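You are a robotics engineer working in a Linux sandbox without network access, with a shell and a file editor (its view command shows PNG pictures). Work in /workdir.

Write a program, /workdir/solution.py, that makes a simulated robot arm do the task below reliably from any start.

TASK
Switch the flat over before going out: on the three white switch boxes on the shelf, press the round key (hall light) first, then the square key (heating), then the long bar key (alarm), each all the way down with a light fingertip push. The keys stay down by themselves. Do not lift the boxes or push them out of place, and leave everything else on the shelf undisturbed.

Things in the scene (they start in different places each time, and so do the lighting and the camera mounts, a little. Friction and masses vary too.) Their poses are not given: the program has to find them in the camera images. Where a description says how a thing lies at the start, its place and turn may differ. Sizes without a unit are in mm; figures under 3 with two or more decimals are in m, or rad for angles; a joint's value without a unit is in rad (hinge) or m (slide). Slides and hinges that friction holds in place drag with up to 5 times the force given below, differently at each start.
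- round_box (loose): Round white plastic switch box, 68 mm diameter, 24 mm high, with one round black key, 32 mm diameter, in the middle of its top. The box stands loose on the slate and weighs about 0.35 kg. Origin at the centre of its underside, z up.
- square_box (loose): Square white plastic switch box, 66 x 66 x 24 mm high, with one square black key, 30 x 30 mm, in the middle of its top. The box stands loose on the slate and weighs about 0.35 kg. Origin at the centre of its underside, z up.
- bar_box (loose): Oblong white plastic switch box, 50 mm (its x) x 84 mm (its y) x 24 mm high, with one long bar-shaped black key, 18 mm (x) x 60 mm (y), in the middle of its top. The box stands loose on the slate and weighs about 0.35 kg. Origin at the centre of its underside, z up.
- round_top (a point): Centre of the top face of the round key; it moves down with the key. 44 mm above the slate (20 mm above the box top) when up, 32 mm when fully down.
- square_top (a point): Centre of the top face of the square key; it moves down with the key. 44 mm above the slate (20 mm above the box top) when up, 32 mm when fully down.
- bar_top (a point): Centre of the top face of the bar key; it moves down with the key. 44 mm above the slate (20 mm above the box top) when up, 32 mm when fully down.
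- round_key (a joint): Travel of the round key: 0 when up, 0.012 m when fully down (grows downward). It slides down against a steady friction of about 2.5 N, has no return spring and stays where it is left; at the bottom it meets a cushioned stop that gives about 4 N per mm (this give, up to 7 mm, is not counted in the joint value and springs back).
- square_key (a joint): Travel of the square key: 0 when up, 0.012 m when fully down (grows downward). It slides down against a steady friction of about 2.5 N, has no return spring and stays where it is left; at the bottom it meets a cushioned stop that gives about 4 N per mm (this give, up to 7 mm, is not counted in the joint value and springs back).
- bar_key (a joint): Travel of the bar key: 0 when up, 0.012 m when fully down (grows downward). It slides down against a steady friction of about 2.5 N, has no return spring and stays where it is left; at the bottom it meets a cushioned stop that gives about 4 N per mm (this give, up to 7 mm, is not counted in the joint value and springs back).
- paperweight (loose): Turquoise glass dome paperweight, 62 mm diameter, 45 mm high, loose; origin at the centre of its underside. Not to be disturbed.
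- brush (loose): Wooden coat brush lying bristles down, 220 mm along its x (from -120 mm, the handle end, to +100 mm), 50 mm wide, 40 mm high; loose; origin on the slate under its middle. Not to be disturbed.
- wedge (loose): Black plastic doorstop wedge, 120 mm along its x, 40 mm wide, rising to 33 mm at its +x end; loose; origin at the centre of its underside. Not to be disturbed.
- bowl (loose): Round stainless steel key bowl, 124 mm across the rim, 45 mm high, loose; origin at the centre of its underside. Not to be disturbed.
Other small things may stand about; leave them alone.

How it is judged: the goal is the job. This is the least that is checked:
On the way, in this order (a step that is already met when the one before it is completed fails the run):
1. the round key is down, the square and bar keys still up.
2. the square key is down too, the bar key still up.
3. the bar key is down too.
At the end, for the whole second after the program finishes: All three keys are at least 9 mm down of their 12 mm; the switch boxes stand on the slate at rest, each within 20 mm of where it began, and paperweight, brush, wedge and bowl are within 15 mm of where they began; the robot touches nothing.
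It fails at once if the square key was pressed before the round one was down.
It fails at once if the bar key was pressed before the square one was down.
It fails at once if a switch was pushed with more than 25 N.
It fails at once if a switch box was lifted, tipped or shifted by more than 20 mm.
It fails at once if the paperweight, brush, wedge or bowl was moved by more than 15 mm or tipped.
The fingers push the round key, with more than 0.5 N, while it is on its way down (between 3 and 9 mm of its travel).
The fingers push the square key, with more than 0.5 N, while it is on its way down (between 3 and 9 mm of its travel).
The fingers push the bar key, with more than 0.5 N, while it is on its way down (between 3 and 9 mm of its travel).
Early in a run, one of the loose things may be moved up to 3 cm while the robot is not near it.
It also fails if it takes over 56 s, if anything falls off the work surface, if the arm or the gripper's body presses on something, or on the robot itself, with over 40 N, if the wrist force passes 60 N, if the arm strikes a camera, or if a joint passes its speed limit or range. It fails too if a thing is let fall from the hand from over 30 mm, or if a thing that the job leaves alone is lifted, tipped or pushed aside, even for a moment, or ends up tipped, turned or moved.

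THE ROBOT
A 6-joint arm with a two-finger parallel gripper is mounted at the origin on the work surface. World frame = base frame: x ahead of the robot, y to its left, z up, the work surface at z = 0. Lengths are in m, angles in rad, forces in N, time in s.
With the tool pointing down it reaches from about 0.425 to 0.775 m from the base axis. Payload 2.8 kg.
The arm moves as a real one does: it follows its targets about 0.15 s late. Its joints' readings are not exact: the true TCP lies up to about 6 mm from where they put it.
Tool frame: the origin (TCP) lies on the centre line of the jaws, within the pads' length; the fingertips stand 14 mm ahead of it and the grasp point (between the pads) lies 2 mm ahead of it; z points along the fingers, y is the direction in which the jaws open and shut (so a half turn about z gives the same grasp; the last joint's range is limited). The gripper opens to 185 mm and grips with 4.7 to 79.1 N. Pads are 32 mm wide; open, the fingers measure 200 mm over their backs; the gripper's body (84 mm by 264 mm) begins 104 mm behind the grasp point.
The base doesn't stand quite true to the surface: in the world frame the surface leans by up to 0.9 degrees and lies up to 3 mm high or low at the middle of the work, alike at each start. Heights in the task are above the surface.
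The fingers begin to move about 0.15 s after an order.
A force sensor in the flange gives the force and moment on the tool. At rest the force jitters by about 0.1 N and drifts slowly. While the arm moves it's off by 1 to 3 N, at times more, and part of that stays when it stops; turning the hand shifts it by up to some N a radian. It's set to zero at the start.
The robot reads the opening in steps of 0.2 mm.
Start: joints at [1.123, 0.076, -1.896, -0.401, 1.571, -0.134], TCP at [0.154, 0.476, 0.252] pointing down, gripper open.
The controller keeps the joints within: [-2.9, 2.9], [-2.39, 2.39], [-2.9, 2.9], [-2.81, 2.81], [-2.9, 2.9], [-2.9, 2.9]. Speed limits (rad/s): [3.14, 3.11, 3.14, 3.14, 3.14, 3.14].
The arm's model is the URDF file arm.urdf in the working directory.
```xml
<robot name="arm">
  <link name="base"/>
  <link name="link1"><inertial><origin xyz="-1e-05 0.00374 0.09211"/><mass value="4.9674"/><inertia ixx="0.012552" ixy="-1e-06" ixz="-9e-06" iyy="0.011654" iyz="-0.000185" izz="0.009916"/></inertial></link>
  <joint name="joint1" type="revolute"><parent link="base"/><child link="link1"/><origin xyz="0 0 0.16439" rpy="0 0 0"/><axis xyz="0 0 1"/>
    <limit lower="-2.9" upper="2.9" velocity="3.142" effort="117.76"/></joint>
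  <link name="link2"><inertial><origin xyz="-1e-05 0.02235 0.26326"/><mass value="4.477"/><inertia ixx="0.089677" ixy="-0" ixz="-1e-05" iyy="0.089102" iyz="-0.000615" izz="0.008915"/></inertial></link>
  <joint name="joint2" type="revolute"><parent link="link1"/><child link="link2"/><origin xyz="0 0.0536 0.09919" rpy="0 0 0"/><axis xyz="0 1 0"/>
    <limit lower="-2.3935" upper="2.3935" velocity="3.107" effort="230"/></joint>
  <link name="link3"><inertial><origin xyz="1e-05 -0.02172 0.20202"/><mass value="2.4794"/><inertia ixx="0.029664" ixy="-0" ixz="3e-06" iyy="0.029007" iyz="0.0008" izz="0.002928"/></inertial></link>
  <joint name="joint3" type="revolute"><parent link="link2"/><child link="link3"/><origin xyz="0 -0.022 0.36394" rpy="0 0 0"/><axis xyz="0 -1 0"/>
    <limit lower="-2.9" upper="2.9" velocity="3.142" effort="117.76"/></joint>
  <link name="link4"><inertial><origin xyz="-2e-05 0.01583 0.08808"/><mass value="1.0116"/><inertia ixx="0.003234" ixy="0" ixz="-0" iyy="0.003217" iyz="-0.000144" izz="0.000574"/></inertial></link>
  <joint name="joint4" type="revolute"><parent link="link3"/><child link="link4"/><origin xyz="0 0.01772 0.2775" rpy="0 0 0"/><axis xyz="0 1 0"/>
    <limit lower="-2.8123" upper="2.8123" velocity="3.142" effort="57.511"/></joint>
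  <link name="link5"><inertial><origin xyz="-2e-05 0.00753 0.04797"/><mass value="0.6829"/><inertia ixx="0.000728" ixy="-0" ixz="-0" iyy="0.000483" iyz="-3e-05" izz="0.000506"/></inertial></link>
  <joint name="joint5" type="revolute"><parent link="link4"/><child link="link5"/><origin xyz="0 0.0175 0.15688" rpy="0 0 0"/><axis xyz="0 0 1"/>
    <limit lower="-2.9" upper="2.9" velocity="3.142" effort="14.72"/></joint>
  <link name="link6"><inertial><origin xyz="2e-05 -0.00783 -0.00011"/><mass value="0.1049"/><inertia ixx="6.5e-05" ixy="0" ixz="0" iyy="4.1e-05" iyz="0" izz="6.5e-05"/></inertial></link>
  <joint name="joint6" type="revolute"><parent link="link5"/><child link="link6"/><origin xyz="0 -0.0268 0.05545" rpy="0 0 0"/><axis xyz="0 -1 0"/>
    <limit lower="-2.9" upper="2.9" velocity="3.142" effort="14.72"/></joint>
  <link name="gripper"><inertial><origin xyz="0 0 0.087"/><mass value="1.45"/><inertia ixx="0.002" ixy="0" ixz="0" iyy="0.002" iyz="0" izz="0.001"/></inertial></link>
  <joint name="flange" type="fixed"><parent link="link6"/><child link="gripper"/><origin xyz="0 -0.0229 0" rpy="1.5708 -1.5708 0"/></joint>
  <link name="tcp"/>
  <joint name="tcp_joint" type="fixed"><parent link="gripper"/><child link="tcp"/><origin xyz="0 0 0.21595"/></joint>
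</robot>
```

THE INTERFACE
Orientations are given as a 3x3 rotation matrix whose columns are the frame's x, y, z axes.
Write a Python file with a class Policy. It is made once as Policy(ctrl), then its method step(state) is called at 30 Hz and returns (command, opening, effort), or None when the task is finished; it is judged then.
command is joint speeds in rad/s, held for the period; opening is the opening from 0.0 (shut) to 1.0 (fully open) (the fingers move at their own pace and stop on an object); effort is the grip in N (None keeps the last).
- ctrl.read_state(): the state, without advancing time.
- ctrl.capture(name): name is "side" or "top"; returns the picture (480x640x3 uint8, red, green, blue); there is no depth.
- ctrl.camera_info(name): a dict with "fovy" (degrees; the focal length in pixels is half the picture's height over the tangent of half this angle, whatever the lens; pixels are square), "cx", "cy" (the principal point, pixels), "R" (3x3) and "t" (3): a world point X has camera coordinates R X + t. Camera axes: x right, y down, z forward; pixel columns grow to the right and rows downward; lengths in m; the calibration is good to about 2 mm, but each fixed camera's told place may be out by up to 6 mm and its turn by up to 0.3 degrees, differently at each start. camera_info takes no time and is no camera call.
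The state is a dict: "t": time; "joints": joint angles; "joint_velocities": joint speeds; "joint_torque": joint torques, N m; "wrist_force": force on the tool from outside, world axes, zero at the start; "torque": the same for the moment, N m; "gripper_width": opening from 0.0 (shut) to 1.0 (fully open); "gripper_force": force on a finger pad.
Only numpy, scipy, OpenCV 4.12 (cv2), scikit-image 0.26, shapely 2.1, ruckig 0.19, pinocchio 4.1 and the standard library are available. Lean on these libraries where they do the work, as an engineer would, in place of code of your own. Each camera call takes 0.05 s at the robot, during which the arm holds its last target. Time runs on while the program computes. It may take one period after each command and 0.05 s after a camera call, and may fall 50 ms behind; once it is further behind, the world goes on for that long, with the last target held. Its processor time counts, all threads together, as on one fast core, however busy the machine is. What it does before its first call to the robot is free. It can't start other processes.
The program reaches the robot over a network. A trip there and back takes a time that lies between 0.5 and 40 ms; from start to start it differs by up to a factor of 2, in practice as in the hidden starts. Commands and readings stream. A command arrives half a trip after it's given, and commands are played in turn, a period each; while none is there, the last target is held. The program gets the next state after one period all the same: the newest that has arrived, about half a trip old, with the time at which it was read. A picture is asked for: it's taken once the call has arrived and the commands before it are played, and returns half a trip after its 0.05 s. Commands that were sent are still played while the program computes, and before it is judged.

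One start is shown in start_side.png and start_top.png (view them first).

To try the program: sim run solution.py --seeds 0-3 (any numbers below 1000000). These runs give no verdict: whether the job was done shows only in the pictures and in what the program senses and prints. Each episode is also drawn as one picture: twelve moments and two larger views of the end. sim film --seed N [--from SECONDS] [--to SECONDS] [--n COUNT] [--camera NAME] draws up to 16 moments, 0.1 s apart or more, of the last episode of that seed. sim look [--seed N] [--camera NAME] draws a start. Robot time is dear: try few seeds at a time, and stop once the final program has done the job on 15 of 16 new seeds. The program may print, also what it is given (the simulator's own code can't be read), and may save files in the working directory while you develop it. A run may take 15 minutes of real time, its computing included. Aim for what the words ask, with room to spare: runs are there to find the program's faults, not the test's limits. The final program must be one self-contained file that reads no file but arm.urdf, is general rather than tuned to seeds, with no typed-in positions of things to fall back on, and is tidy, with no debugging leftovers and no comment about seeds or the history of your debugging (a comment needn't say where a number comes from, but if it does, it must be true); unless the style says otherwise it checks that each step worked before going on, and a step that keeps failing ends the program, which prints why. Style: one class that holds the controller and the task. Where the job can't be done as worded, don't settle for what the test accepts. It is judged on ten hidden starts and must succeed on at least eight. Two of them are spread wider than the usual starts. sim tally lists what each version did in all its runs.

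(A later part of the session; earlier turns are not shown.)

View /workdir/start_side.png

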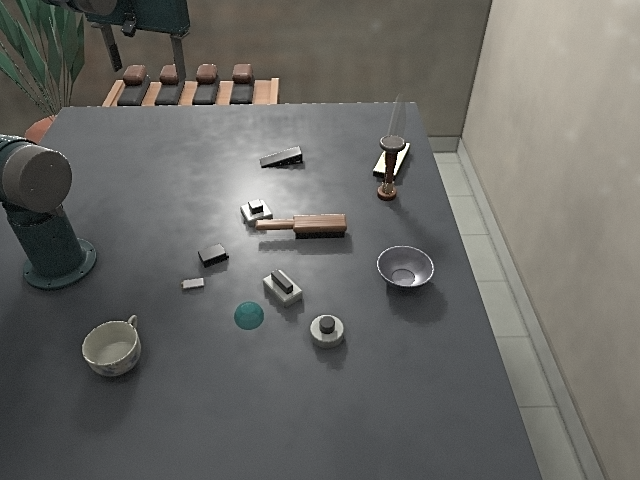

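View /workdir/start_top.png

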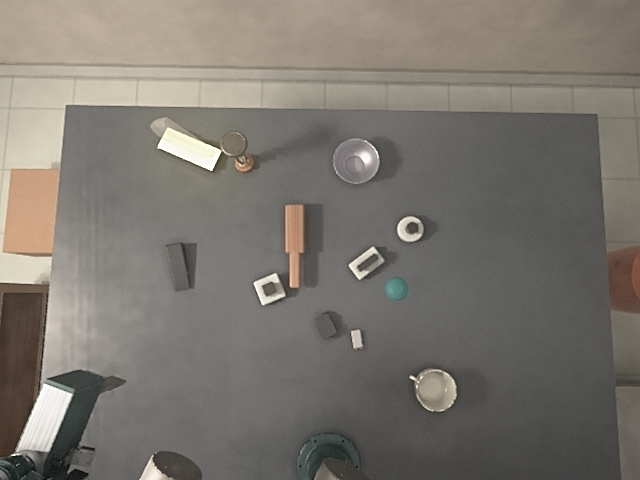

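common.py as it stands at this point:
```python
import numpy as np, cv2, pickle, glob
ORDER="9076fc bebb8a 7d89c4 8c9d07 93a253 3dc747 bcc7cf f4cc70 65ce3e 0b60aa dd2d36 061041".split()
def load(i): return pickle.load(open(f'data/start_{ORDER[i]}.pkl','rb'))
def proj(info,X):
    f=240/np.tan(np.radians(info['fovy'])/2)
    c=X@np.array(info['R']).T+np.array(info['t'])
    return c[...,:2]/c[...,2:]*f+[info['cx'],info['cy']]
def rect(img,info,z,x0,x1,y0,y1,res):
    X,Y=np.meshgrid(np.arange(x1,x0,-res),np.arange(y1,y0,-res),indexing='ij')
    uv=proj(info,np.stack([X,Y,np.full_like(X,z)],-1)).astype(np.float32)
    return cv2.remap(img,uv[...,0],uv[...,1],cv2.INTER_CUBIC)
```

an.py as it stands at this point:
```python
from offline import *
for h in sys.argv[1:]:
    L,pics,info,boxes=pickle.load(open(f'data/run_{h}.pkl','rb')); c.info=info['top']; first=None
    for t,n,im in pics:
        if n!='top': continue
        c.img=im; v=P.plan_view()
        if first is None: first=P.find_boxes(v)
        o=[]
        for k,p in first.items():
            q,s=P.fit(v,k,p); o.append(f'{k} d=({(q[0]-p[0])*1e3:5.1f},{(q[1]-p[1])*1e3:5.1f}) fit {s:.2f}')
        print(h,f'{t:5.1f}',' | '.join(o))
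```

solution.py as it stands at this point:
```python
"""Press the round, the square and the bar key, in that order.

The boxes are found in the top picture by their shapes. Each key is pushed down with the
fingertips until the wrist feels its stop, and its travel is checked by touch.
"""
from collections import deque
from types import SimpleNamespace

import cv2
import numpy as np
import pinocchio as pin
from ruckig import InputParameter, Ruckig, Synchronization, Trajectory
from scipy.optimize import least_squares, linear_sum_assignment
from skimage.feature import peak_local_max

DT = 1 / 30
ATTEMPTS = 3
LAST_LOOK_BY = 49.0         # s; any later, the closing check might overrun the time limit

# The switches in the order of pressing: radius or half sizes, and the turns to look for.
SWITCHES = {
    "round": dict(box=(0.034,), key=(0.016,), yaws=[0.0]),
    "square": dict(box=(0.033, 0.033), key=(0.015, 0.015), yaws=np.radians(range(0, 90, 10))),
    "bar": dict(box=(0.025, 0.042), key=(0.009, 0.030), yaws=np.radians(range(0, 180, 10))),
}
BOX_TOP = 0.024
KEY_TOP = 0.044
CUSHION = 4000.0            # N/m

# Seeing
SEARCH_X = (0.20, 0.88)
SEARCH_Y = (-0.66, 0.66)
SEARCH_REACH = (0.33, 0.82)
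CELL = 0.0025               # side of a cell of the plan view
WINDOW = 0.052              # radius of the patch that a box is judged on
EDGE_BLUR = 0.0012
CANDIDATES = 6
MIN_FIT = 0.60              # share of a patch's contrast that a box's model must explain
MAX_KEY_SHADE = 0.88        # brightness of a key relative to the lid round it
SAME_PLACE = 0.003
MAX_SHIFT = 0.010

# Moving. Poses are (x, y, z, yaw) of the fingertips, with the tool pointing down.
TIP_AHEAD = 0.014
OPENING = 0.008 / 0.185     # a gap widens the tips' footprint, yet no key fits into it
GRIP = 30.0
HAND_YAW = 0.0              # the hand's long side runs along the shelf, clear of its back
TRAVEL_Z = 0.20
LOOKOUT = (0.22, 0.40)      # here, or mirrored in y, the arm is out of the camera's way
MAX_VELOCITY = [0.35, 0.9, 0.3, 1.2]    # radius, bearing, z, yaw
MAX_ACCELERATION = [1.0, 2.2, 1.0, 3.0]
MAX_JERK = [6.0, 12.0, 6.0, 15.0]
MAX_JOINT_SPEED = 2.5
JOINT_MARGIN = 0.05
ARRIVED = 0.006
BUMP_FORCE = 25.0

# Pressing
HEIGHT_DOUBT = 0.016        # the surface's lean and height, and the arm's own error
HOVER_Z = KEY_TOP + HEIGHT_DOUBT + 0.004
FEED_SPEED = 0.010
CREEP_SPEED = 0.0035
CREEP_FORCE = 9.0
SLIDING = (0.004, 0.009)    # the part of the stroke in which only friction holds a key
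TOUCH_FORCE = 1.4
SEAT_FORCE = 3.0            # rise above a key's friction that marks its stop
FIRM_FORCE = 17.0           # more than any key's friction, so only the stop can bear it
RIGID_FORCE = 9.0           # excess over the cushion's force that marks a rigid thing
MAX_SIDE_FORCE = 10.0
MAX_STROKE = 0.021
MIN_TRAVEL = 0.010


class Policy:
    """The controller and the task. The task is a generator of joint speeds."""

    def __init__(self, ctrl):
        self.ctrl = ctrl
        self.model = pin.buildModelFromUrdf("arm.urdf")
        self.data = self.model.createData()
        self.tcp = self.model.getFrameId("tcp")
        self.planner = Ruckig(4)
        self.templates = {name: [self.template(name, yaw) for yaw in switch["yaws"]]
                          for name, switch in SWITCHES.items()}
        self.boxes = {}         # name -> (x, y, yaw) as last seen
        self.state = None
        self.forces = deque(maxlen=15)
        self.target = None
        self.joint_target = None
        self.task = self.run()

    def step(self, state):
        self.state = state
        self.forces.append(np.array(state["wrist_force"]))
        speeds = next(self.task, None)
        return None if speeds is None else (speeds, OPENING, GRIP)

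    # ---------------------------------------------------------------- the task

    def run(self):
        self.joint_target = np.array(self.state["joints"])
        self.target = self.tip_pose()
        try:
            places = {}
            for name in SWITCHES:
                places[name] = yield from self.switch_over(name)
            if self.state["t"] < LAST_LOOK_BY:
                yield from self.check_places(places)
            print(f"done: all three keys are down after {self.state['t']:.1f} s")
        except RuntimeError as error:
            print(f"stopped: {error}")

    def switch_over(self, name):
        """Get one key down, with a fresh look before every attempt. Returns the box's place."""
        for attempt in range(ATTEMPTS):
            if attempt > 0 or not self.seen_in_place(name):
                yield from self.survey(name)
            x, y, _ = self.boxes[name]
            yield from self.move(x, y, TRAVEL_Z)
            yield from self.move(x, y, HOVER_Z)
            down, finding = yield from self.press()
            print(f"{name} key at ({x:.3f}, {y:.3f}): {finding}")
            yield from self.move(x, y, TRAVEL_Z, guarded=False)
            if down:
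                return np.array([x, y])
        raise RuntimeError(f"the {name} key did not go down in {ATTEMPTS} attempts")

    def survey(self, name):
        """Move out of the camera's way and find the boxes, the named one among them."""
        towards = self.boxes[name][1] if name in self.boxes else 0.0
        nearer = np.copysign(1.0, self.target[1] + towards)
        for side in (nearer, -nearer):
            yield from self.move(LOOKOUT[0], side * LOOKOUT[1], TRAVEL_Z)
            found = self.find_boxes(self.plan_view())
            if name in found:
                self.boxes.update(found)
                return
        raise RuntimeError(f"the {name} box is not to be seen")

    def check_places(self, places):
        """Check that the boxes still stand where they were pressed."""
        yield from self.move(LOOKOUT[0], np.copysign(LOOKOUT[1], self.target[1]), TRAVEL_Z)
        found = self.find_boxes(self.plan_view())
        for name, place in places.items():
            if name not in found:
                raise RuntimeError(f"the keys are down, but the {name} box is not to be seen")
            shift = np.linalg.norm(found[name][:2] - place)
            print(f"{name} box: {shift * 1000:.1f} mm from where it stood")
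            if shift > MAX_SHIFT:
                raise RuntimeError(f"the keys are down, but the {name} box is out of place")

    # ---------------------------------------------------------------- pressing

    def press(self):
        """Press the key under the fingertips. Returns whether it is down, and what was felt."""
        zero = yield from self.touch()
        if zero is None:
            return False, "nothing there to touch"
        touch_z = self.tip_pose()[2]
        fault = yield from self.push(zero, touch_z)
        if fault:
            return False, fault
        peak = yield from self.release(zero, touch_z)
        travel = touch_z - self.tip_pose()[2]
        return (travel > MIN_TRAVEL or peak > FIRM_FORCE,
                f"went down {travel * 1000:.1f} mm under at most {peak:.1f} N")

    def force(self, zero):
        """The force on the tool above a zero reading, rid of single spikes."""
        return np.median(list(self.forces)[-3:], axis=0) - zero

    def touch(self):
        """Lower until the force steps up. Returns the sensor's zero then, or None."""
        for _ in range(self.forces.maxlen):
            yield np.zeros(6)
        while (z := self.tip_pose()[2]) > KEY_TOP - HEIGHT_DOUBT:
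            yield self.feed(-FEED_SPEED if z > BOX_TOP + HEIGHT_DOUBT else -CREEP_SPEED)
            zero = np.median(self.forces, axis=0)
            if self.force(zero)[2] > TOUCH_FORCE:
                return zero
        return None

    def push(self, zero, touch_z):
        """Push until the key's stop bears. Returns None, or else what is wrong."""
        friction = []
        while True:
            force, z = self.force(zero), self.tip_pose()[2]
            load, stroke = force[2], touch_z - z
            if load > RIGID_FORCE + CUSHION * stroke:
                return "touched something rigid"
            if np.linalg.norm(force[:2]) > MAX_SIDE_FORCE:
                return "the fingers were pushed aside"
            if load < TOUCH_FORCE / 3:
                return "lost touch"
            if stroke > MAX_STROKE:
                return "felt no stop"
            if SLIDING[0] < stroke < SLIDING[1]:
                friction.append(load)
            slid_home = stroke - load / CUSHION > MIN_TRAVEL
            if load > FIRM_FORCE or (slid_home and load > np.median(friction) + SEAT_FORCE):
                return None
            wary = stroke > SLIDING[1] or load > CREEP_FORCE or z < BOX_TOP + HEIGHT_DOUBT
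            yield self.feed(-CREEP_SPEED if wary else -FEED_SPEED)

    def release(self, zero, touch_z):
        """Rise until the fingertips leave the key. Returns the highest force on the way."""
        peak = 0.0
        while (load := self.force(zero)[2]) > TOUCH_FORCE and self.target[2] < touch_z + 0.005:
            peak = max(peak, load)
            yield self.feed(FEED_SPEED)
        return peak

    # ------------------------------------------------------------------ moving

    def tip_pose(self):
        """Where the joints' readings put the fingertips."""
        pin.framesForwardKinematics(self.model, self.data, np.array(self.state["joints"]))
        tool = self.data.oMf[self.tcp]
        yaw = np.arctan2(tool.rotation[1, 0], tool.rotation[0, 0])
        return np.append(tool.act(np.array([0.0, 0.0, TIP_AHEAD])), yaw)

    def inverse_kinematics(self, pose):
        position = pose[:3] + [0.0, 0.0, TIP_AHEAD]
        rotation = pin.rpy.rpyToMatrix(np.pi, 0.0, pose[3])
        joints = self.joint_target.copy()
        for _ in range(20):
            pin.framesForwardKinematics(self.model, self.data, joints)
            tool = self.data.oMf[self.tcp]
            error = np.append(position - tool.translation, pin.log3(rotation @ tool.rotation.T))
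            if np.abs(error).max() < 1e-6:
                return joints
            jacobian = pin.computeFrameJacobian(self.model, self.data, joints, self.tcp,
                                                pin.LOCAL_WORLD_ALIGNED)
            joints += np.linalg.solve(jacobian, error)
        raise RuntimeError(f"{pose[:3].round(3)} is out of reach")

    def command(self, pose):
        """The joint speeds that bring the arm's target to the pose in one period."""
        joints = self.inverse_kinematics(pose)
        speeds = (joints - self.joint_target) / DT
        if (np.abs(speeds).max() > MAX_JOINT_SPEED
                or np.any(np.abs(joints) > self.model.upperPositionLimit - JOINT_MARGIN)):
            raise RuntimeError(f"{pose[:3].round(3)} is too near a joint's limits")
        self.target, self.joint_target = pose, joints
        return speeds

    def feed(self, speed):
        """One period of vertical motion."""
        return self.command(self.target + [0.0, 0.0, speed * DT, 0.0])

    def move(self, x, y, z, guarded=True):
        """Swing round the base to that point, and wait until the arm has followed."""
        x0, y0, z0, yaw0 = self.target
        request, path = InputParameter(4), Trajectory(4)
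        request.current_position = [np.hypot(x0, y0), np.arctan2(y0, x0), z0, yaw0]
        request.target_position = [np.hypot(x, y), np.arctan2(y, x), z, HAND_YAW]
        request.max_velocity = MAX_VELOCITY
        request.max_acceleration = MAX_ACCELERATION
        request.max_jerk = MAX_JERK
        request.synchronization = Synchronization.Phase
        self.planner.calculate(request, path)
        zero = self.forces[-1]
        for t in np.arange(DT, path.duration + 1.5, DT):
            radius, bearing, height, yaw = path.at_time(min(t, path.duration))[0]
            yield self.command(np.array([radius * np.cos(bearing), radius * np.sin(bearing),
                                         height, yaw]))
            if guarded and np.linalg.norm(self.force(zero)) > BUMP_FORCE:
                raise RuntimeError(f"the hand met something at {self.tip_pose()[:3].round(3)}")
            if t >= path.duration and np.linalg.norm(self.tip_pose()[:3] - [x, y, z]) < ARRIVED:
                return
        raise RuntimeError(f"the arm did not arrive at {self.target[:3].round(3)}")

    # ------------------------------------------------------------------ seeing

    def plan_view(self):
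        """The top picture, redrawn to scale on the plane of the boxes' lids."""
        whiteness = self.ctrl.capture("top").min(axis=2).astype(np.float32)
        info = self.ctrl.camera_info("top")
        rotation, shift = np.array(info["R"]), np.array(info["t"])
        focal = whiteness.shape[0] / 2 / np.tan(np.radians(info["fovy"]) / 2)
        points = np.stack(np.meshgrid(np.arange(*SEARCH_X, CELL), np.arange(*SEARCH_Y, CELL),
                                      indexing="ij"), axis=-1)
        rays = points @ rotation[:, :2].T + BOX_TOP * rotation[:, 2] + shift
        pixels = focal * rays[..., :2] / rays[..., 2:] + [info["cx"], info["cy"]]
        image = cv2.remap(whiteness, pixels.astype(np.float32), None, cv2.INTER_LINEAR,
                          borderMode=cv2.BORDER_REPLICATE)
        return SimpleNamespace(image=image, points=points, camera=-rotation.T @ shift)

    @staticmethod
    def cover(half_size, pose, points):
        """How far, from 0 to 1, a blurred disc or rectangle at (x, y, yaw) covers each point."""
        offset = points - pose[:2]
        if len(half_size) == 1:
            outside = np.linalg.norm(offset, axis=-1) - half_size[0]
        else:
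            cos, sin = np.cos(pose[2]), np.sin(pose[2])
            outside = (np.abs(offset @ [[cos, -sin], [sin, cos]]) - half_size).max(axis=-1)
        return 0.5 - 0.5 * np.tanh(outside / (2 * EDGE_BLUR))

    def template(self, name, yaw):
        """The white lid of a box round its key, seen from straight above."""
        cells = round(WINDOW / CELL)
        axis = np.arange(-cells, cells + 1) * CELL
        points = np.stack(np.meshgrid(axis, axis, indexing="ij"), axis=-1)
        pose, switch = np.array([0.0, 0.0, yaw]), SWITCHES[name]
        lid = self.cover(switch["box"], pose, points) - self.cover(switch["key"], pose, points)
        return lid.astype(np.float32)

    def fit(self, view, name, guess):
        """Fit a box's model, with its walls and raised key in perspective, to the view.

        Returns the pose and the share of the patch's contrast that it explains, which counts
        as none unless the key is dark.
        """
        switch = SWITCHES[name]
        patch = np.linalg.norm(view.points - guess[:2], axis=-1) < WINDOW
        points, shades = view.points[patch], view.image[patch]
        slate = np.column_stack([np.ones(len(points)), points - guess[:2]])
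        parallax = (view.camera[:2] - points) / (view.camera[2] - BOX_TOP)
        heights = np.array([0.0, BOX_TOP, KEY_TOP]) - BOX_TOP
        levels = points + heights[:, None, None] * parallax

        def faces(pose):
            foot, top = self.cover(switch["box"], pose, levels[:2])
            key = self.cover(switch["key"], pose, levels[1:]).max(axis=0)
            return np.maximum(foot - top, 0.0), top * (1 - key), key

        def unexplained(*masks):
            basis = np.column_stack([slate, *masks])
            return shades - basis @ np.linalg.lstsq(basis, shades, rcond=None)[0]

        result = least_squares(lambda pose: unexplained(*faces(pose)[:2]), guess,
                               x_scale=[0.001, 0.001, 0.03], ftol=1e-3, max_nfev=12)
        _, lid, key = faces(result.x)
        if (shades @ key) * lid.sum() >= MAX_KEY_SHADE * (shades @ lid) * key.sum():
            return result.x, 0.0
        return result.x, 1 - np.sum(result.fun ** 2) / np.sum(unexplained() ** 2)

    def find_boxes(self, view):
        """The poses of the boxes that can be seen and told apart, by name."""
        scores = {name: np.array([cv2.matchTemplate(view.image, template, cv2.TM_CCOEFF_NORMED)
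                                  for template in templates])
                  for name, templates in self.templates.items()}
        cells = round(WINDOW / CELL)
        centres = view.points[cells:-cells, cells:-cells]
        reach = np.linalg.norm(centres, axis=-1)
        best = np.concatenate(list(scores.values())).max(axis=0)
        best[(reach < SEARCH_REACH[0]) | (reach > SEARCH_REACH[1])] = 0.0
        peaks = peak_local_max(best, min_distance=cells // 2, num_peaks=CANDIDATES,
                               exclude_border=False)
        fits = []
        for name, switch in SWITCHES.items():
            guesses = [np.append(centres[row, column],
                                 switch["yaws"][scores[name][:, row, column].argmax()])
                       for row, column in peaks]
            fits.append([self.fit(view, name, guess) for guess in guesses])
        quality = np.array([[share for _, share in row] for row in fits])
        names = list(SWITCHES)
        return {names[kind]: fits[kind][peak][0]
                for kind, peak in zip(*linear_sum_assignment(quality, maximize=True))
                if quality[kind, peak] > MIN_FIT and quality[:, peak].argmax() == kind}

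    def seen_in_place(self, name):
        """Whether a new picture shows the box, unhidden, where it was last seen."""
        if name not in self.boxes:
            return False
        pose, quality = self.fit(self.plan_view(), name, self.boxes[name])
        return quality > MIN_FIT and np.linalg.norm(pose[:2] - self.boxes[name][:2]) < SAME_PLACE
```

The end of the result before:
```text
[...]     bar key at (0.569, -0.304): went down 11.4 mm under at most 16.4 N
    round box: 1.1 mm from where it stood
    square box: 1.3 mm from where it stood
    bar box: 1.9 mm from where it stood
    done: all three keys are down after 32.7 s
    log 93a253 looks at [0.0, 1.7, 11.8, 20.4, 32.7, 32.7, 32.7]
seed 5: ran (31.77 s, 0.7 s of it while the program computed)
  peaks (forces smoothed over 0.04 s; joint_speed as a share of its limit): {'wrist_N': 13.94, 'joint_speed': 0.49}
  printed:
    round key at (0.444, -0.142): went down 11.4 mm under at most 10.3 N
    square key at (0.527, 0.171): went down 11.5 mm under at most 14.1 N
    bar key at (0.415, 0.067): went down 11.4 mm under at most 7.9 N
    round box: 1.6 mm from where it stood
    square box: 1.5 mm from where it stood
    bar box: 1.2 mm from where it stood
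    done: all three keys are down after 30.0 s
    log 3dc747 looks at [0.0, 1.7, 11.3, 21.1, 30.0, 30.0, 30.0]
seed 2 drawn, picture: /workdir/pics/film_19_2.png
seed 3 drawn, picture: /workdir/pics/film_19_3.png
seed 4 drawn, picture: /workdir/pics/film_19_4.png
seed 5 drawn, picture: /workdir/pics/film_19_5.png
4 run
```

```bash
cd /workdir; cat > diffs.py <<'E'
import sys
from common import *
T=[]
for h in sys.argv[1:]:
    L,pics,info,boxes=pickle.load(open(f'data/run_{h}.pkl','rb'))
    tops=[p for p in pics if p[1]=='top']; g=lambda p:cv2.cvtColor(p[2][110:420,120:520],cv2.COLOR_RGB2GRAY)
    o=np.dstack([g(tops[0]),g(tops[-1]),g(tops[-1])]).copy(); cv2.putText(o,h,(4,14),0,.5,(255,255,0))
    side=pics[-1][2]; cr=[]
    for k in ('round','square','bar'):
        u,v=proj(info['side'],np.r_[boxes[k][:2],.024]).astype(int); cr.append(cv2.resize(side[v-28:v+28,u-33:u+33],(133,113),interpolation=cv2.INTER_CUBIC))
    T.append(np.vstack([o,np.pad(np.hstack(cr),((0,4),(0,1),(0,0)))]))
n=4 if len(T)>6 else 3
while len(T)%n: T.append(T[0]*0)
cv2.imwrite('m1.png',np.vstack([np.hstack(T[i:i+n]) for i in range(0,len(T),n)])[...,::-1])
E
python3 diffs.py 9076fc bebb8a 7d89c4 8c9d07 93a253 3dc747
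```

View /workdir/m1.png

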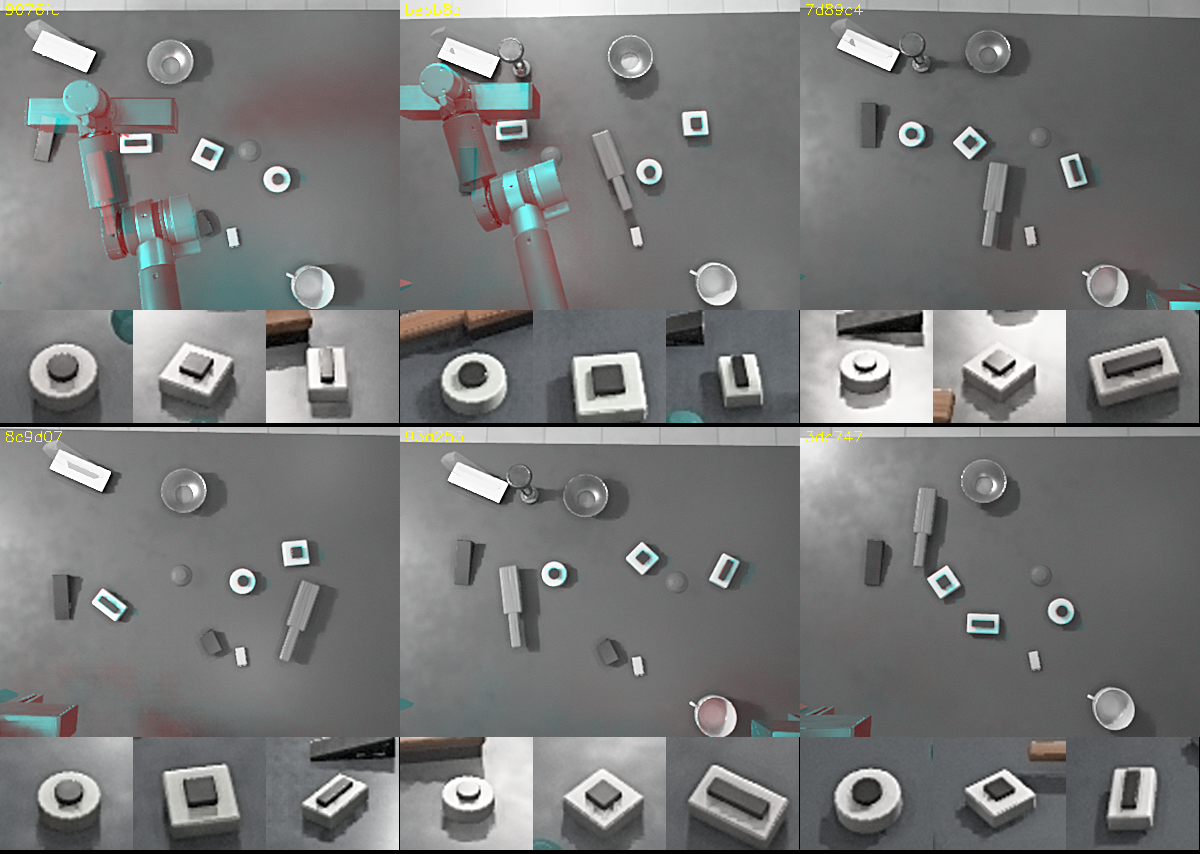

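```bash
cd /workdir; cat > inj.py <<'E'

_Log = Policy
class Policy(_Log):
    def move(s, x, y, z, guarded=True):
        if z == HOVER_Z:
            s.off = PLAN.pop(0) if PLAN else (0, 0); print('offset', s.off, 't', round(s.state['t'],1))
            x += s.off[0]/1000; y += s.off[1]/1000
            yield from super().move(x, y, 0.09)
        elif not guarded:
            x, y = s.target[:2]
        yield from super().move(x, y, z, guarded)
    def press(s):
        down, f = yield from super().press()
        return (False if len(s.off) > 2 else down), f
E
(cat solution.py tail.py inj.py; echo "PLAN=[(0,-33),(0,0),(15,0),(0,14)]") > injA.py
(cat solution.py tail.py inj.py; echo "PLAN=[(0,26),(0,0,1),(0,0),(-15,0),(0,-14)]") > injB.py
(cat solution.py tail.py inj.py; echo "PLAN=[(-24,18),(0,0),(0,0),(0,0)]") > injC.py
sim run injA.py --seeds 2; sim run injB.py --seeds 5;  sim run injC.py --seeds 4
```

```text
seed 2: ran (43.48 s, 0.88 s of it while the program computed)
  peaks (forces smoothed over 0.04 s; joint_speed as a share of its limit): {'wrist_N': 14.5, 'joint_speed': 0.35}
  printed:
    offset (0, -33) t 3.4
    round key at (0.591, 0.259): touched something rigid
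    offset (0, 0) t 14.5
    round key at (0.591, 0.259): went down 11.6 mm under at most 9.1 N
    offset (15, 0) t 22.4
    square key at (0.570, 0.100): went down 11.4 mm under at most 13.6 N
    offset (0, 14) t 33.0
    bar key at (0.498, -0.186): went down 11.6 mm under at most 7.3 N
    round box: 1.6 mm from where it stood
    square box: 1.2 mm from where it stood
    bar box: 1.2 mm from where it stood
    done: all three keys are down after 41.7 s
    log 7d89c4 looks at [0.0, 1.7, 12.8, 21.5, 31.7, 41.7, 41.7, 41.7]
seed 2 drawn, picture: /workdir/pics/film_20_2.png
1 run
seed 5: ran (43.9 s, 1.05 s of it while the program computed)
  peaks (forces smoothed over 0.04 s; joint_speed as a share of its limit): {'wrist_N': 18.44, 'joint_speed': 0.52}
  printed:
    offset (0, 26) t 4.3
    round key at (0.444, -0.142): went down 11.5 mm under at most 9.9 N
    offset (0, 0, 1) t 13.2
    square key at (0.527, 0.171): went down 11.3 mm under at most 13.4 N
    offset (0, 0) t 24.5
    square key at (0.526, 0.171): went down -0.5 mm under at most 18.2 N
    offset (-15, 0) t 33.7
    bar key at (0.415, 0.067): went down 11.2 mm under at most 7.7 N
    round box: 1.6 mm from where it stood
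    square box: 1.2 mm from where it stood
    bar box: 1.6 mm from where it stood
    done: all three keys are down after 42.1 s
    log 3dc747 looks at [0.0, 1.7, 11.9, 22.7, 32.7, 42.1, 42.1, 42.1]
seed 5 drawn, picture: /workdir/pics/film_21_5.png
1 run
seed 4: ran (35.55 s, 0.62 s of it while the program computed)
  peaks (forces smoothed over 0.04 s; joint_speed as a share of its limit): {'wrist_N': 17.14, 'joint_speed': 0.32}
  printed:
    offset (-24, 18) t 3.5
    round key at (0.555, 0.161): went down 11.4 mm under at most 12.9 N
    offset (0, 0) t 13.2
    square key at (0.601, -0.080): went down 11.5 mm under at most 10.9 N
    offset (0, 0) t 22.2
    bar key at (0.569, -0.304): went down 11.6 mm under at most 15.8 N
    round box: 1.3 mm from where it stood
    square box: 1.3 mm from where it stood
    bar box: 1.8 mm from where it stood
    done: all three keys are down after 33.8 s
    log 93a253 looks at [0.0, 1.7, 12.0, 21.1, 33.8, 33.8, 33.8]
seed 4 drawn, picture: /workdir/pics/film_22_4.png
1 run
```

```bash
cd /workdir; python3 - <<'E'
s=open('solution.py').read()
s=s.replace("ARRIVED = 0.006\n","ARRIVED = 0.006\nARRIVAL_WAIT = 1.5\n").replace("path.duration + 1.5","path.duration + ARRIVAL_WAIT")
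s=s.replace("peak = yield from self.release(zero, touch_z)","peak = yield from self.release(zero)")
s=s.replace("def release(self, zero, touch_z):","def release(self, zero):").replace("self.target[2] < touch_z + 0.005:","self.target[2] < HOVER_Z:")
s=s.replace('''        """Press the key under the fingertips. Returns whether it is down, and what was felt."""''','''        """Press the key under the fingertips. Returns whether it is down, and what was felt.

        It is down if the fingers leave it a full travel below where they met it or, should
        an earlier attempt have moved it already, if it bore more than friction can.
        """''')
open('solution.py','w').write(s)
E
sim run solution.py --seeds 2000-2007 | tee b1.txt
```

```text
seed 2000: ran (32.36 s, 0.55 s of it while the program computed)
  peaks (forces smoothed over 0.04 s; joint_speed as a share of its limit): {'wrist_N': 13.87, 'joint_speed': 0.32}
  printed:
    round key at (0.659, 0.092): went down 11.5 mm under at most 7.8 N
    square key at (0.593, -0.203): went down 11.5 mm under at most 10.5 N
    bar key at (0.523, 0.256): went down 11.5 mm under at most 13.5 N
    round box: 1.7 mm from where it stood
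    square box: 1.3 mm from where it stood
    bar box: 2.0 mm from where it stood
    done: all three keys are down after 30.7 s
seed 2001: ran (32.46 s, 0.58 s of it while the program computed)
  peaks (forces smoothed over 0.04 s; joint_speed as a share of its limit): {'wrist_N': 16.56, 'joint_speed': 0.35}
  printed:
    round key at (0.587, 0.186): went down 11.5 mm under at most 12.0 N
    square key at (0.526, 0.025): went down 11.6 mm under at most 16.2 N
    bar key at (0.551, -0.236): went down 11.3 mm under at most 9.3 N
    round box: 1.4 mm from where it stood
    square box: 1.8 mm from where it stood
    bar box: 2.8 mm from where it stood
    done: all three keys are down after 30.8 s
seed 2002: ran (36.42 s, 0.67 s of it while the program computed)
  peaks (forces smoothed over 0.04 s; joint_speed as a share of its limit): {'wrist_N': 16.0, 'joint_speed': 0.43}
  printed:
    round key at (0.529, 0.220): went down 11.4 mm under at most 14.1 N
    square key at (0.496, -0.022): went down 11.5 mm under at most 15.4 N
    bar key at (0.623, -0.307): went down 11.6 mm under at most 14.8 N
    round box: 0.7 mm from where it stood
    square box: 1.5 mm from where it stood
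    bar box: 2.1 mm from where it stood
    done: all three keys are down after 34.7 s
seed 2003: ran (30.93 s, 0.65 s of it while the program computed)
  peaks (forces smoothed over 0.04 s; joint_speed as a share of its limit): {'wrist_N': 13.69, 'joint_speed': 0.45}
  printed:
    round key at (0.441, 0.241): went down 11.4 mm under at most 13.3 N
    square key at (0.374, -0.245): went down 11.6 mm under at most 9.8 N
    bar key at (0.646, 0.072): went down 11.4 mm under at most 8.0 N
    round box: 1.3 mm from where it stood
    square box: 2.0 mm from where it stood
    bar box: 1.9 mm from where it stood
    done: all three keys are down after 29.3 s
seed 2004: ran (36.58 s, 0.96 s of it while the program computed)
  peaks (forces smoothed over 0.04 s; joint_speed as a share of its limit): {'wrist_N': 16.76, 'joint_speed': 0.4}
  printed:
    round key at (0.500, 0.350): went down 11.6 mm under at most 11.7 N
    square key at (0.616, -0.106): went down 11.3 mm under at most 15.3 N
    bar key at (0.382, -0.291): went down 11.4 mm under at most 16.4 N
    round box: 0.9 mm from where it stood
    square box: 1.3 mm from where it stood
    bar box: 1.9 mm from where it stood
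    done: all three keys are down after 35.0 s
seed 2005: ran (34.5 s, 0.65 s of it while the program computed)
  peaks (forces smoothed over 0.04 s; joint_speed as a share of its limit): {'wrist_N': 14.37, 'joint_speed': 0.46}
  printed:
    round key at (0.498, 0.162): went down 11.3 mm under at most 11.6 N
    square key at (0.545, -0.275): went down 11.4 mm under at most 13.3 N
    bar key at (0.430, 0.079): went down 11.4 mm under at most 14.2 N
    round box: 1.0 mm from where it stood
    square box: 1.4 mm from where it stood
    bar box: 2.4 mm from where it stood
    done: all three keys are down after 32.8 s
seed 2006: ran (33.75 s, 0.61 s of it while the program computed)
  peaks (forces smoothed over 0.04 s; joint_speed as a share of its limit): {'wrist_N': 15.94, 'joint_speed': 0.43}
  printed:
    round key at (0.605, 0.306): went down 11.5 mm under at most 15.0 N
    square key at (0.540, -0.124): went down 11.5 mm under at most 7.9 N
    bar key at (0.451, 0.062): went down 11.6 mm under at most 15.0 N
    round box: 1.2 mm from where it stood
    square box: 1.3 mm from where it stood
    bar box: 1.9 mm from where it stood
    done: all three keys are down after 32.1 s
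seed 2007: ran (33.57 s, 0.59 s of it while the program computed)
  peaks (forces smoothed over 0.04 s; joint_speed as a share of its limit): {'wrist_N': 17.01, 'joint_speed': 0.37}
  printed:
    round key at (0.506, -0.045): went down 11.4 mm under at most 16.5 N
    square key at (0.451, -0.317): went down 11.6 mm under at most 9.3 N
    bar key at (0.521, 0.156): went down 11.4 mm under at most 10.7 N
    round box: 1.8 mm from where it stood
    square box: 1.5 mm from where it stood
    bar box: 1.4 mm from where it stood
    done: all three keys are down after 31.9 s
seed 2000 drawn, picture: /workdir/pics/film_30_2000.png
seed 2001 drawn, picture: /workdir/pics/film_30_2001.png
seed 2002 drawn, picture: /workdir/pics/film_30_2002.png
seed 2003 drawn, picture: /workdir/pics/film_30_2003.png
seed 2004 drawn, picture: /workdir/pics/film_30_2004.png
seed 2005 drawn, picture: /workdir/pics/film_30_2005.png
seed 2006 drawn, picture: /workdir/pics/film_30_2006.png
seed 2007 drawn, picture: /workdir/pics/film_30_2007.png
8 run
```

```bash
cd /workdir; sim run solution.py --seeds 2008-2015 | tee b2.txt
for s in $(seq 2000 2015); do p=$(sim look --seed $s --camera top | awk '{print $2}'); cp $p looks/top_$s.png; done
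python3 - <<'E'
import cv2,glob,numpy as np
A=[];B=[]
for s in range(2000,2016):
    f=cv2.imread(glob.glob(f'pics/film_*_{s}.png')[0]); end=f[675:,:600]; st=cv2.resize(cv2.imread(f'looks/top_{s}.png'),(600,450),interpolation=cv2.INTER_AREA)
    g=lambda i:cv2.cvtColor(i[100:400,100:500],cv2.COLOR_BGR2GRAY)
    o=np.dstack([g(end),g(end),g(st)]).copy(); cv2.putText(o,str(s),(4,14),0,.5,(0,255,255)); A.append(o)
    o=cv2.resize(f[675+130:675+370,600+150:600+420],None,fx=1.8,fy=1.5,interpolation=cv2.INTER_CUBIC); cv2.putText(o,str(s),(4,14),0,.5,(0,255,255)); B.append(o)
for n,T in (('m1',A),('m2',B)): cv2.imwrite(n+'.png',np.vstack([np.hstack(T[i:i+4]) for i in range(0,16,4)]))
E
```

View /workdir/m1.png

View /workdir/m2.png

```text
seed 2008: ran (34.04 s, 0.56 s of it while the program computed)
  peaks (forces smoothed over 0.04 s; joint_speed as a share of its limit): {'wrist_N': 15.73, 'joint_speed': 0.4}
  printed:
    round key at (0.551, 0.012): went down 11.5 mm under at most 8.9 N
    square key at (0.467, 0.318): went down 11.3 mm under at most 15.1 N
    bar key at (0.468, -0.123): went down 11.4 mm under at most 13.9 N
    round box: 1.2 mm from where it stood
    square box: 1.6 mm from where it stood
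    bar box: 2.0 mm from where it stood
    done: all three keys are down after 32.4 s
seed 2009: ran (29.96 s, 0.64 s of it while the program computed)
  peaks (forces smoothed over 0.04 s; joint_speed as a share of its limit): {'wrist_N': 13.15, 'joint_speed': 0.4}
  printed:
    round key at (0.480, 0.211): went down 11.4 mm under at most 12.9 N
    square key at (0.481, 0.022): went down 11.3 mm under at most 11.4 N
    bar key at (0.554, -0.216): went down 11.4 mm under at most 8.8 N
    round box: 1.1 mm from where it stood
    square box: 1.0 mm from where it stood
    bar box: 1.8 mm from where it stood
    done: all three keys are down after 28.3 s
seed 2010: ran (31.55 s, 0.77 s of it while the program computed)
  peaks (forces smoothed over 0.04 s; joint_speed as a share of its limit): {'wrist_N': 13.07, 'joint_speed': 0.38}
  printed:
    round key at (0.516, 0.296): went down 11.4 mm under at most 6.9 N
    square key at (0.513, -0.364): went down 11.5 mm under at most 12.3 N
    bar key at (0.491, 0.085): went down 11.3 mm under at most 11.4 N
    round box: 1.3 mm from where it stood
    square box: 1.6 mm from where it stood
    bar box: 1.2 mm from where it stood
    done: all three keys are down after 29.8 s
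seed 2011: ran (35.41 s, 0.6 s of it while the program computed)
  peaks (forces smoothed over 0.04 s; joint_speed as a share of its limit): {'wrist_N': 16.65, 'joint_speed': 0.47}
  printed:
    round key at (0.417, -0.326): went down 11.4 mm under at most 14.5 N
    square key at (0.532, 0.128): went down 11.7 mm under at most 10.8 N
    bar key at (0.430, -0.064): went down 11.5 mm under at most 16.0 N
    round box: 1.1 mm from where it stood
    square box: 1.4 mm from where it stood
    bar box: 2.0 mm from where it stood
    done: all three keys are down after 33.8 s
seed 2012: ran (31.62 s, 0.52 s of it while the program computed)
  peaks (forces smoothed over 0.04 s; joint_speed as a share of its limit): {'wrist_N': 13.97, 'joint_speed': 0.41}
  printed:
    round key at (0.544, -0.078): went down 11.5 mm under at most 13.7 N
    square key at (0.472, 0.151): went down 11.3 mm under at most 11.7 N
    bar key at (0.351, -0.314): went down 11.5 mm under at most 7.1 N
    round box: 1.5 mm from where it stood
    square box: 2.1 mm from where it stood
    bar box: 1.3 mm from where it stood
    done: all three keys are down after 30.0 s
seed 2013: ran (34.34 s, 0.53 s of it while the program computed)
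  peaks (forces smoothed over 0.04 s; joint_speed as a share of its limit): {'wrist_N': 16.58, 'joint_speed': 0.37}
  printed:
    round key at (0.581, -0.361): went down 11.6 mm under at most 16.0 N
    square key at (0.618, -0.094): went down 11.6 mm under at most 11.7 N
    bar key at (0.457, 0.231): went down 11.4 mm under at most 12.4 N
    round box: 1.2 mm from where it stood
    square box: 0.9 mm from where it stood
    bar box: 1.4 mm from where it stood
    done: all three keys are down after 32.7 s
seed 2014: ran (32.74 s, 0.6 s of it while the program computed)
  peaks (forces smoothed over 0.04 s; joint_speed as a share of its limit): {'wrist_N': 15.38, 'joint_speed': 0.33}
  printed:
    round key at (0.533, -0.157): went down 11.4 mm under at most 9.1 N
    square key at (0.623, 0.276): went down 11.5 mm under at most 7.1 N
    bar key at (0.663, 0.081): went down 11.6 mm under at most 15.2 N
    round box: 2.2 mm from where it stood
    square box: 1.7 mm from where it stood
    bar box: 1.5 mm from where it stood
    done: all three keys are down after 31.1 s
seed 2015: ran (32.75 s, 0.64 s of it while the program computed)
  peaks (forces smoothed over 0.04 s; joint_speed as a share of its limit): {'wrist_N': 16.63, 'joint_speed': 0.45}
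  printed:
    round key at (0.614, 0.338): went down 11.5 mm under at most 10.1 N
    square key at (0.413, -0.161): went down 11.4 mm under at most 13.3 N
    bar key at (0.558, -0.050): went down 11.6 mm under at most 15.5 N
    round box: 1.1 mm from where it stood
    square box: 1.9 mm from where it stood
    bar box: 1.8 mm from where it stood
    done: all three keys are down after 31.1 s
seed 2008 drawn, picture: /workdir/pics/film_38_2008.png
seed 2009 drawn, picture: /workdir/pics/film_38_2009.png
seed 2010 drawn, picture: /workdir/pics/film_38_2010.png
seed 2011 drawn, picture: /workdir/pics/film_38_2011.png
seed 2012 drawn, picture: /workdir/pics/film_38_2012.png
seed 2013 drawn, picture: /workdir/pics/film_38_2013.png
seed 2014 drawn, picture: /workdir/pics/film_38_2014.png
seed 2015 drawn, picture: /workdir/pics/film_38_2015.png
8 run
```

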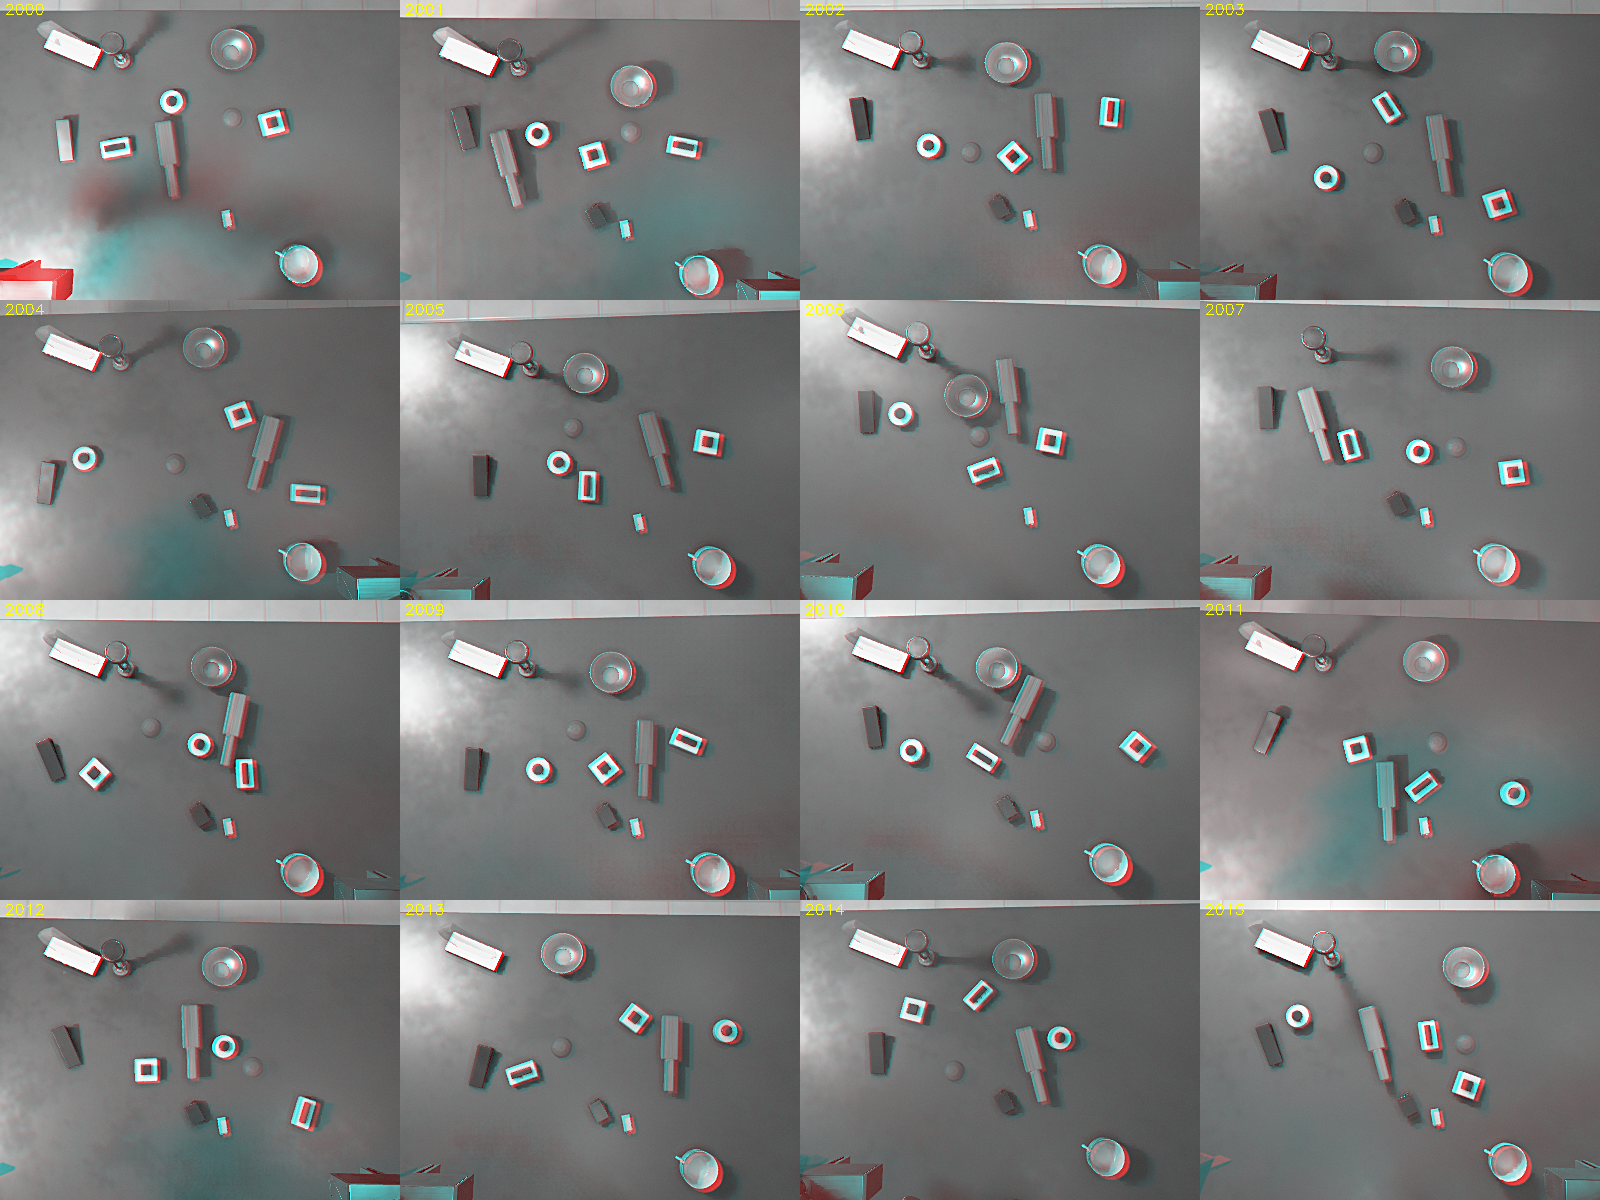

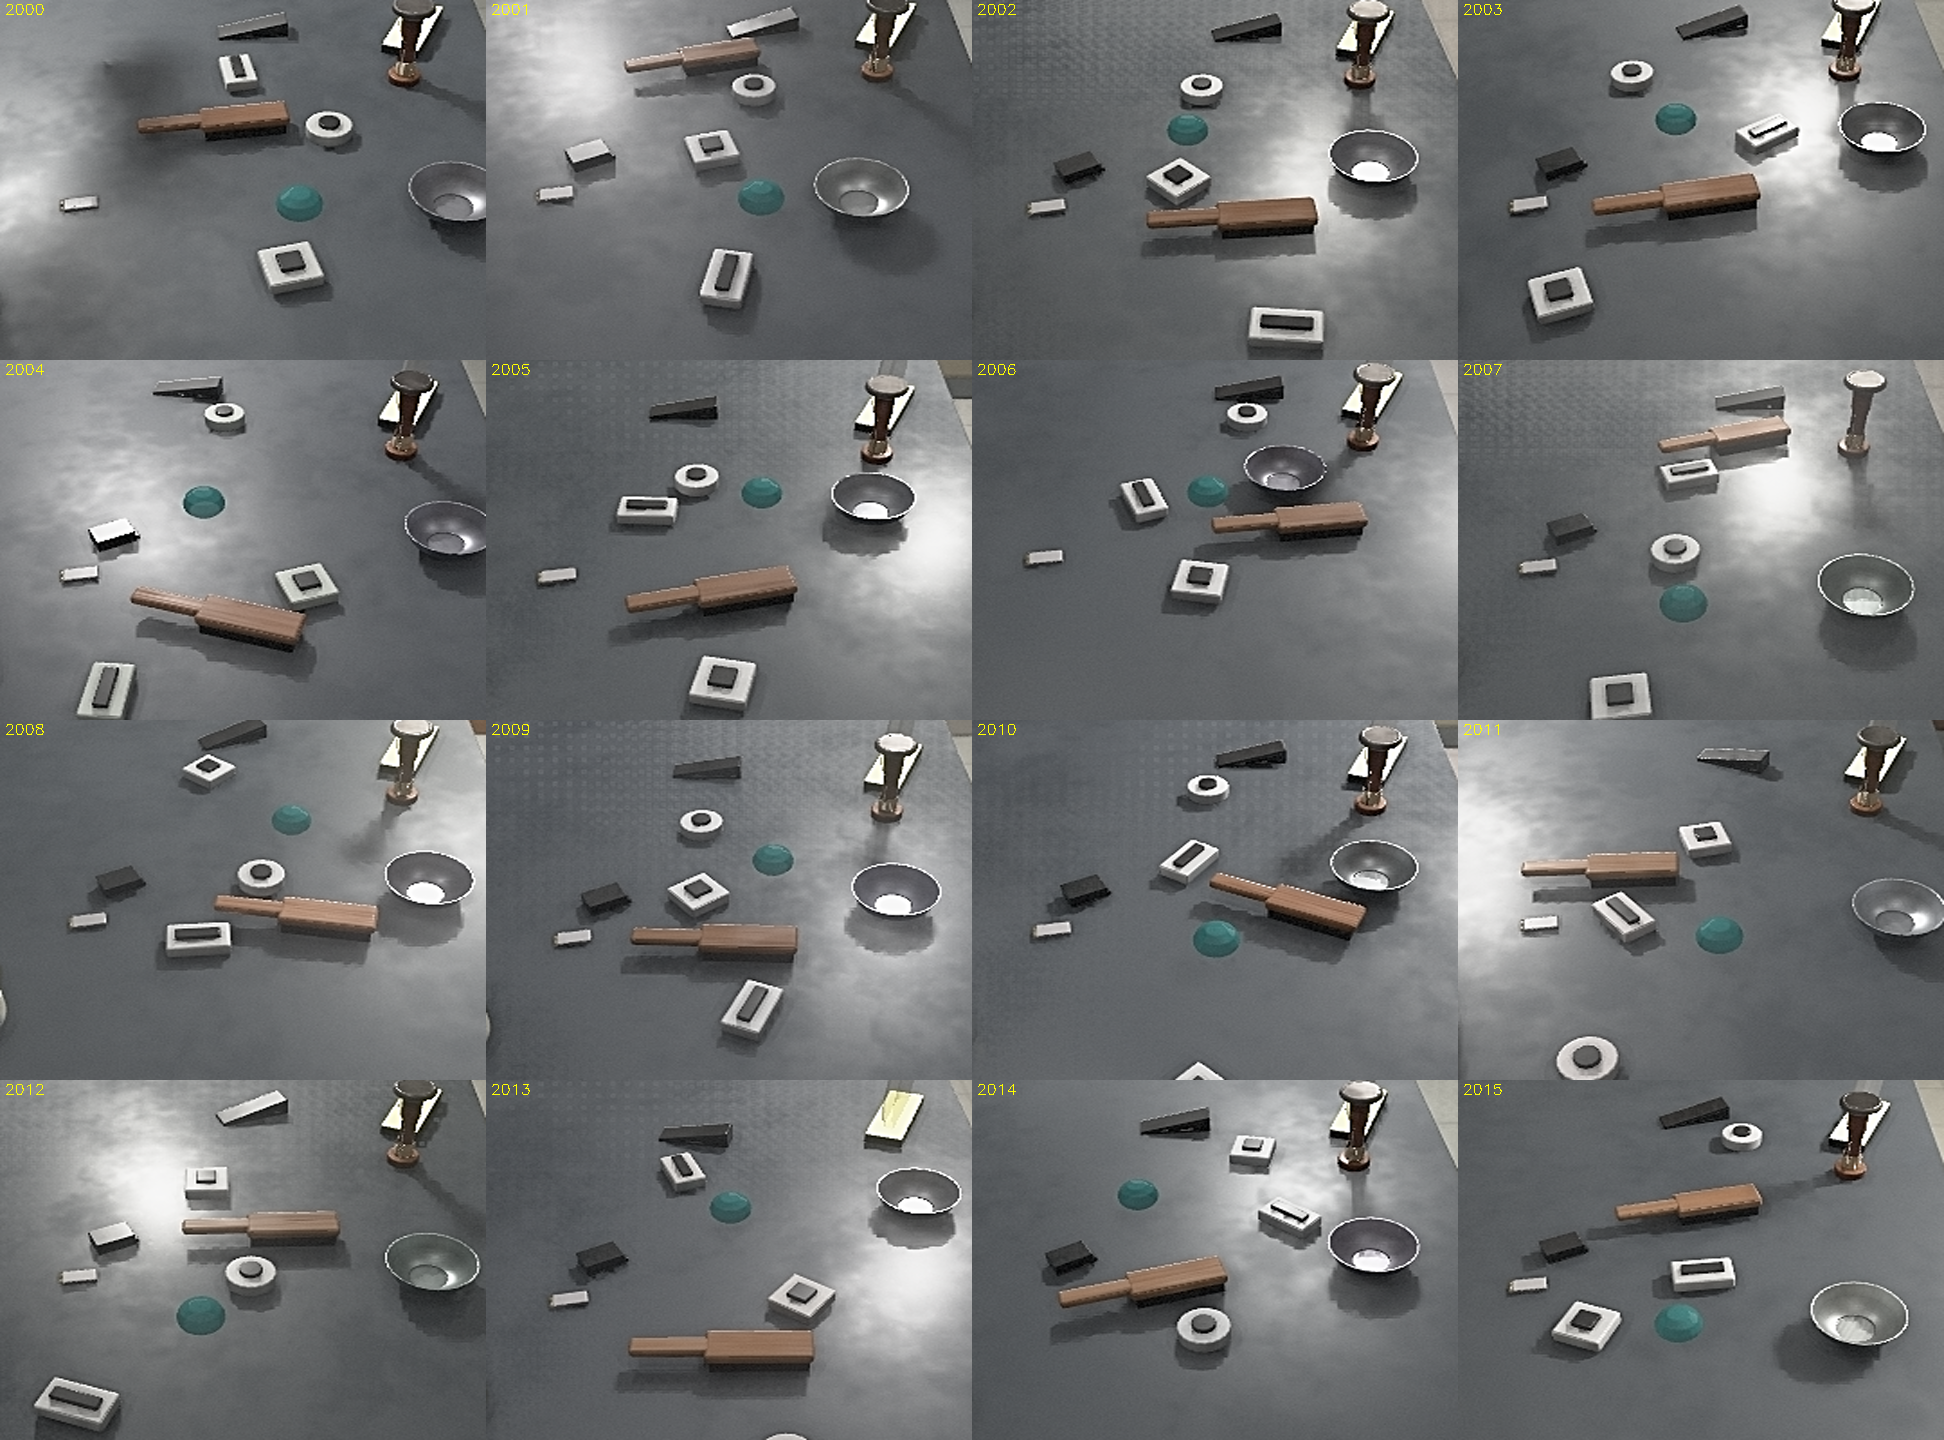

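```bash
cd /workdir; sim tally; mkdir -p dev && mv probe*.py inj*.py dev.py tail.py an.py diffs.py plot.py offline.py stress.py common.py m?.png b?.txt data looks dev/; rm -rf __pycache__; ls; grep -nE "seed|pickle|open\(|quality =" solution.py; awk 'length>100' solution.py | wc -l; grep -c "^class " solution.py
```

```text
version 1, probe.py: 12 runs, on seeds 0-11; peak wrist force 0 N, highest fall 0 mm, largest shift of a thing to be left alone 0 mm
version 2, probe2.py: 1 runs, on seeds 1; peak wrist force 1 N, highest fall 0 mm, largest shift of a thing to be left alone 0 mm
version 3, dev.py: 2 runs, on seeds 0-1; peak wrist force 16 N, highest fall 0 mm, largest shift of a thing to be left alone 1 mm
version 4, dev.py: 4 runs, on seeds 2-5; peak wrist force 17 N, highest fall 0 mm, largest shift of a thing to be left alone 1 mm
version 5, injA.py: 1 runs, on seeds 2; peak wrist force 14 N, highest fall 0 mm, largest shift of a thing to be left alone 1 mm
version 6, injB.py: 1 runs, on seeds 5; peak wrist force 18 N, highest fall 0 mm, largest shift of a thing to be left alone 2 mm
version 7, injC.py: 1 runs, on seeds 4; peak wrist force 17 N, highest fall 0 mm, largest shift of a thing to be left alone 1 mm
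version 8, solution.py as it stands: 16 runs, on seeds 2000-2015; peak wrist force 17 N, highest fall 0 mm, largest shift of a thing to be left alone 2 mm
arm.urdf
dev
pics
solution.py
start_side.png
start_top.png
362:        quality = np.array([[share for _, share in row] for row in fits])
372:        pose, quality = self.fit(self.plan_view(), name, self.boxes[name])
0
1
```

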